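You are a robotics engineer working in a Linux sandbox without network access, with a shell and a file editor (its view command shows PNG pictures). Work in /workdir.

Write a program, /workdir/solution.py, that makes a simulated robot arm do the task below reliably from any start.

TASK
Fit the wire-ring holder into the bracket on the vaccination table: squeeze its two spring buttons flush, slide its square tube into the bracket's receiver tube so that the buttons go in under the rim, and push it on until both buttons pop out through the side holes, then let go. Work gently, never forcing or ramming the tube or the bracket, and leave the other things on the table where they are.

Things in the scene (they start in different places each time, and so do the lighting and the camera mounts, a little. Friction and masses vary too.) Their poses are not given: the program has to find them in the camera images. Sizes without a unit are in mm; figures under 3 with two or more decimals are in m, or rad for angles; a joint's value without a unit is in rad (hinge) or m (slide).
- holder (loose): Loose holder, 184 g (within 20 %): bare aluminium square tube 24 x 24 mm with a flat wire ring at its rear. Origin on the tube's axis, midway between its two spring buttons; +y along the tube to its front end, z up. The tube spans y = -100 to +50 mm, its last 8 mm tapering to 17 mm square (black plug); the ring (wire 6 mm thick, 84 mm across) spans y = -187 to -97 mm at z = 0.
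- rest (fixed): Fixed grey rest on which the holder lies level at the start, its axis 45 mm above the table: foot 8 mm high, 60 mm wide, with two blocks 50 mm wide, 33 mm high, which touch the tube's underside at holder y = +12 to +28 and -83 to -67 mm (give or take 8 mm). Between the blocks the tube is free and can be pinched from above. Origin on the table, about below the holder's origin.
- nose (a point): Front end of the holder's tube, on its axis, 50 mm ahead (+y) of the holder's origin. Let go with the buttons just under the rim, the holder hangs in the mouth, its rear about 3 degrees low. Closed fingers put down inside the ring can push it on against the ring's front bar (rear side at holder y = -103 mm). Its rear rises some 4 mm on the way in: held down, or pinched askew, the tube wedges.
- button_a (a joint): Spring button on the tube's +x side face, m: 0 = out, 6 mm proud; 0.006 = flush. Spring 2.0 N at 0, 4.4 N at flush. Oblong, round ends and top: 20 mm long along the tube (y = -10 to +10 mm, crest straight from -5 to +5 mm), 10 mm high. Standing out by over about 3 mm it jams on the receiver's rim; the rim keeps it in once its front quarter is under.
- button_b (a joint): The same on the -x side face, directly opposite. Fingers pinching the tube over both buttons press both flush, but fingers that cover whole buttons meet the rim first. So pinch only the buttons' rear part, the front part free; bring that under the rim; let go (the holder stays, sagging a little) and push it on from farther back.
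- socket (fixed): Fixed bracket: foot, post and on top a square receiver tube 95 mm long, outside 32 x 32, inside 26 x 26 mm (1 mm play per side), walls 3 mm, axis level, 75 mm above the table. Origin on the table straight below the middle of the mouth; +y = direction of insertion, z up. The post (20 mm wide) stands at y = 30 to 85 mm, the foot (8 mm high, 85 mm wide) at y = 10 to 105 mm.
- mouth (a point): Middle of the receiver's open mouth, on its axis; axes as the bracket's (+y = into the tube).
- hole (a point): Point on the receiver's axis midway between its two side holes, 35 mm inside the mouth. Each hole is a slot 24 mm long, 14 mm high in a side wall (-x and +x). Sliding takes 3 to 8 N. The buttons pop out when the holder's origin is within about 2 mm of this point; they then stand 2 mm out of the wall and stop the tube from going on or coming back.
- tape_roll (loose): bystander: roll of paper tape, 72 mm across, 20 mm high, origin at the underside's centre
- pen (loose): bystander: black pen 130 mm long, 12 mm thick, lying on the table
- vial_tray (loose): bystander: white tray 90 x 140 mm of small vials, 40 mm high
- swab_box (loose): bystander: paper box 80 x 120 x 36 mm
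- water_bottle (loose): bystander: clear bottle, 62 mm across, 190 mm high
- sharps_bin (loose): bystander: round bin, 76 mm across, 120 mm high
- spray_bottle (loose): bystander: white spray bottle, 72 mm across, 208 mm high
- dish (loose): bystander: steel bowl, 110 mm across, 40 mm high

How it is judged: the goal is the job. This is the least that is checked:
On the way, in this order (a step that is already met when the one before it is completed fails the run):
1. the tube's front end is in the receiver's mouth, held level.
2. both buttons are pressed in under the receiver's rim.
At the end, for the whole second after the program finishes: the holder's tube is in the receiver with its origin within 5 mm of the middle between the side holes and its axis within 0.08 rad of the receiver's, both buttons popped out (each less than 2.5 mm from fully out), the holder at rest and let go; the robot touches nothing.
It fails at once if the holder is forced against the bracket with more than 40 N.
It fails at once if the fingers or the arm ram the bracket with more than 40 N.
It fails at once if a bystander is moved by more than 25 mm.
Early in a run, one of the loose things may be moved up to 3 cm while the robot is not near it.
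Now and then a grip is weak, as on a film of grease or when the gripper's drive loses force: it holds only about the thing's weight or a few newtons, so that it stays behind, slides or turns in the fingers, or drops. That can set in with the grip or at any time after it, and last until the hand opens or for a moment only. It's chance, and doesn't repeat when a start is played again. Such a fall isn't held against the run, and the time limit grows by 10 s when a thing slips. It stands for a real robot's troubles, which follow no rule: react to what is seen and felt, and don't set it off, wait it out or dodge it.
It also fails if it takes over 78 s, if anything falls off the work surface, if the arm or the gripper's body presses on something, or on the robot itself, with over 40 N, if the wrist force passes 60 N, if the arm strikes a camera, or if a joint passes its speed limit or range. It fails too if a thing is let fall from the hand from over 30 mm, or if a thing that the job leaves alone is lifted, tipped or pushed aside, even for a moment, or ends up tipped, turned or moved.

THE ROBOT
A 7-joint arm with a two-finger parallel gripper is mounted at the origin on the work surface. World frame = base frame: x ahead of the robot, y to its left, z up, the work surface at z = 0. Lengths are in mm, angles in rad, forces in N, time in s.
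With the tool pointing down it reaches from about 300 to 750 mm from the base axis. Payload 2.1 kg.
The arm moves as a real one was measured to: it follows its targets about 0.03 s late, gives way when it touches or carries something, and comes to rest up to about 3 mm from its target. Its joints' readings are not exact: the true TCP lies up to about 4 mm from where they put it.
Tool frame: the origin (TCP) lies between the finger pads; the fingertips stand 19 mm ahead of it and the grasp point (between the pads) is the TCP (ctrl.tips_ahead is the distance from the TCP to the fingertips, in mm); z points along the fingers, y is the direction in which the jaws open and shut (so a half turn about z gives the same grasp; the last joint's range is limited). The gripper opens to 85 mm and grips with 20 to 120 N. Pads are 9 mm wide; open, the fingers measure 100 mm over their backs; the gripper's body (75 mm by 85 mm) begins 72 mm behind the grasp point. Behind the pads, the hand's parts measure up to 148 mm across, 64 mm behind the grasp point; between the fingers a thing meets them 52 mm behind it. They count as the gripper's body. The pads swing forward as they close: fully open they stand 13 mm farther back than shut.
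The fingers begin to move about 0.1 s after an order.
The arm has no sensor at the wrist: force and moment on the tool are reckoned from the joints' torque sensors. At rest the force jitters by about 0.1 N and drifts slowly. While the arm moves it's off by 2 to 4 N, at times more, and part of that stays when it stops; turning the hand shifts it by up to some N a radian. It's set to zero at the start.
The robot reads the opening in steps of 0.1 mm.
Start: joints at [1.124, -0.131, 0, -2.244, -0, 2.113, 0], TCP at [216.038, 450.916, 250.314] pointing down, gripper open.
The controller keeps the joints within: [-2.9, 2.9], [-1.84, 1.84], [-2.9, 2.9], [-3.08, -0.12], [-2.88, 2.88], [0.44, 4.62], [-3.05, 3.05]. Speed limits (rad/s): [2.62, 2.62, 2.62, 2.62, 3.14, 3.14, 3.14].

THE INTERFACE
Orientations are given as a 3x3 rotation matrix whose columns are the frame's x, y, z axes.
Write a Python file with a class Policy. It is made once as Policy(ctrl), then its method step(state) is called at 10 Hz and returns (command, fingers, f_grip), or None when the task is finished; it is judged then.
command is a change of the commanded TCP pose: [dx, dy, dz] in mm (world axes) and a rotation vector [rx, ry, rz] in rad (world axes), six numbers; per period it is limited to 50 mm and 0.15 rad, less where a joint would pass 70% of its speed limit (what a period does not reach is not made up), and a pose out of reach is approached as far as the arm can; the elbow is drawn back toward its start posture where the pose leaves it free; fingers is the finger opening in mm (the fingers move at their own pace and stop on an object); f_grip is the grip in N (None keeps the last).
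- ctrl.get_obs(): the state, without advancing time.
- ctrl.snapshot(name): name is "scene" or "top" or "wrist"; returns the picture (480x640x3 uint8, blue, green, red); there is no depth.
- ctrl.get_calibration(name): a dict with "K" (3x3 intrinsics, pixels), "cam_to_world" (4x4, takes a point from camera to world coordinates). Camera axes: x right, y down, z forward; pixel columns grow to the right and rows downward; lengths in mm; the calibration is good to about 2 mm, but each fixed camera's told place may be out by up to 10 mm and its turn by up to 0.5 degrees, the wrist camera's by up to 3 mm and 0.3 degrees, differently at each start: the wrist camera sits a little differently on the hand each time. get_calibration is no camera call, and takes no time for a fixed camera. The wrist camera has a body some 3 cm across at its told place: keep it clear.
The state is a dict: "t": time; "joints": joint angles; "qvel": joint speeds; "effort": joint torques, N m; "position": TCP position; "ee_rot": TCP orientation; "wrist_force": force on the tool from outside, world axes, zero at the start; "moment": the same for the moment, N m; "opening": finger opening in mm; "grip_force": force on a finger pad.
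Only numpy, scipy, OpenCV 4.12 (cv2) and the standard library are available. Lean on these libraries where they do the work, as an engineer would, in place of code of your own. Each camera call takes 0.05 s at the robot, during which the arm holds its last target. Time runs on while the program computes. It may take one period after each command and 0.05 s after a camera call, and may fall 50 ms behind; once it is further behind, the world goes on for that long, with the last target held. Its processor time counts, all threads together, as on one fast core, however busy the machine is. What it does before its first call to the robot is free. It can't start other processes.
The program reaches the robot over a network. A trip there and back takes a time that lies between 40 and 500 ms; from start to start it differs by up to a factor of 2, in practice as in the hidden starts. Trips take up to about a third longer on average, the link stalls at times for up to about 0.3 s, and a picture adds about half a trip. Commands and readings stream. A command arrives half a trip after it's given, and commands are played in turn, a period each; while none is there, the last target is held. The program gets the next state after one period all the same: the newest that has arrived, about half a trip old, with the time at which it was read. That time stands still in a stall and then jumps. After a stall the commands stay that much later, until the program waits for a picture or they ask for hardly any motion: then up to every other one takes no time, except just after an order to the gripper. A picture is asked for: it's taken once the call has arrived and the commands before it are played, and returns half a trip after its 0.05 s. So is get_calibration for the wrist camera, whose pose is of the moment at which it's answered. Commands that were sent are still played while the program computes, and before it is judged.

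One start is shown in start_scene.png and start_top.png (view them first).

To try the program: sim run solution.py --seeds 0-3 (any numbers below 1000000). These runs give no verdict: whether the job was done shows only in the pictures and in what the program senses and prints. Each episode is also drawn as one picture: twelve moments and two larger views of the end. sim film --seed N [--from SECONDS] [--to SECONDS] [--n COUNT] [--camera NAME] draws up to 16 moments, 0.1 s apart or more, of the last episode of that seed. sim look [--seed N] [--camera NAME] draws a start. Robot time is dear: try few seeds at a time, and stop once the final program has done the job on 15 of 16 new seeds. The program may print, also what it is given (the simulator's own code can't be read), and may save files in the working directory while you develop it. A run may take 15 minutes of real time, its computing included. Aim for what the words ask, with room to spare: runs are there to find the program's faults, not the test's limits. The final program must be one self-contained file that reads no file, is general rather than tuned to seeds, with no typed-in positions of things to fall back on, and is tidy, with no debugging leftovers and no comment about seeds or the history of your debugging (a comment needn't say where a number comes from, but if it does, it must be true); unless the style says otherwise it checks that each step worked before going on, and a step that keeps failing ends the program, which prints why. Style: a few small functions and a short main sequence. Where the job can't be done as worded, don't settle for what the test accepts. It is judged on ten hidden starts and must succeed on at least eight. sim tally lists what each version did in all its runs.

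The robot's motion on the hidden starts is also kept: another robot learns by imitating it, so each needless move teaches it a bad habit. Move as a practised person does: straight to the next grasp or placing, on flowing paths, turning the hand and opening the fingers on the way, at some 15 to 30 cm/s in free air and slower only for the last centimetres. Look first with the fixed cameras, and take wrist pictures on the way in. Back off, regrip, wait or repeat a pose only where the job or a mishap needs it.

View /workdir/start_scene.png

View /workdir/start_top.png

```bash
cd /workdir; ls -la; sim --help; sim run --help; sim look --help; sim film --help; nproc; python3 -V
```

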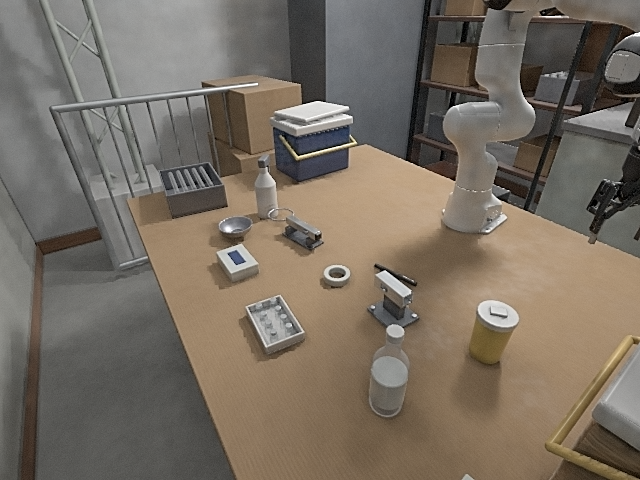

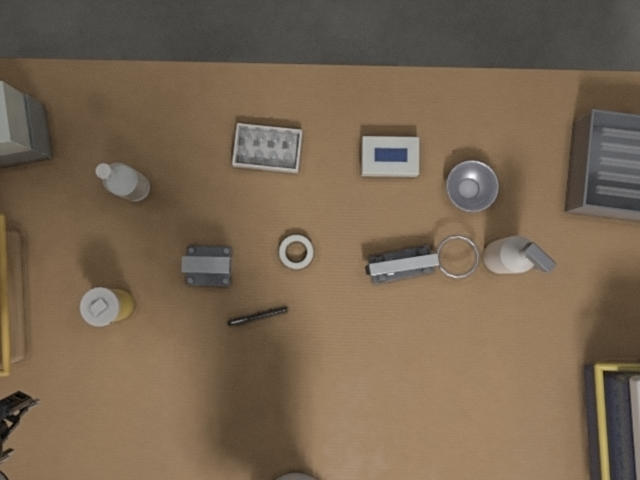

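```text
total 812
drwxr-xr-x  3 agent agent   4096 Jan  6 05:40 .
drwxr-xr-x 23 root  root    4096 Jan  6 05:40 ..
drwxr-xr-x  2 agent agent   4096 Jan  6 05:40 pics
-rw-r--r--  1 agent agent 457391 Jan  1  1970 start_scene.png
-rw-r--r--  1 agent agent 356467 Jan  1  1970 start_top.png
usage: sim [-h] {run,look,film,tally} ...

positional arguments:
  {run,look,film,tally}

options:
  -h, --help            show this help message and exit
usage: sim run [-h] [--seeds SEEDS] [--film] program

positional arguments:
  program

options:
  -h, --help     show this help message and exit
  --seeds SEEDS
  --film
usage: sim look [-h] [--seed SEED] [--camera CAMERA]

options:
  -h, --help       show this help message and exit
  --seed SEED
  --camera CAMERA
usage: sim film [-h] [--seed SEED] [--from START] [--to STOP] [--n N]
                [--camera CAMERA]

options:
  -h, --help       show this help message and exit
  --seed SEED
  --from START
  --to STOP
  --n N
  --camera CAMERA
4
Python 3.13.15
```

```bash
cd /workdir; for s in 1 2 3 4 5 6; do sim look --seed $s --camera top; done; sim look --seed 1 --camera wrist; sim look --seed 1; ls pics; sim tally
```

```text
picture: /workdir/pics/look_1.png
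picture: /workdir/pics/look_2.png
picture: /workdir/pics/look_3.png
picture: /workdir/pics/look_4.png
picture: /workdir/pics/look_5.png
picture: /workdir/pics/look_6.png
picture: /workdir/pics/look_7.png
picture: /workdir/pics/look_8.png
look_1.png
look_2.png
look_3.png
look_4.png
look_5.png
look_6.png
look_7.png
look_8.png
no runs yet
```

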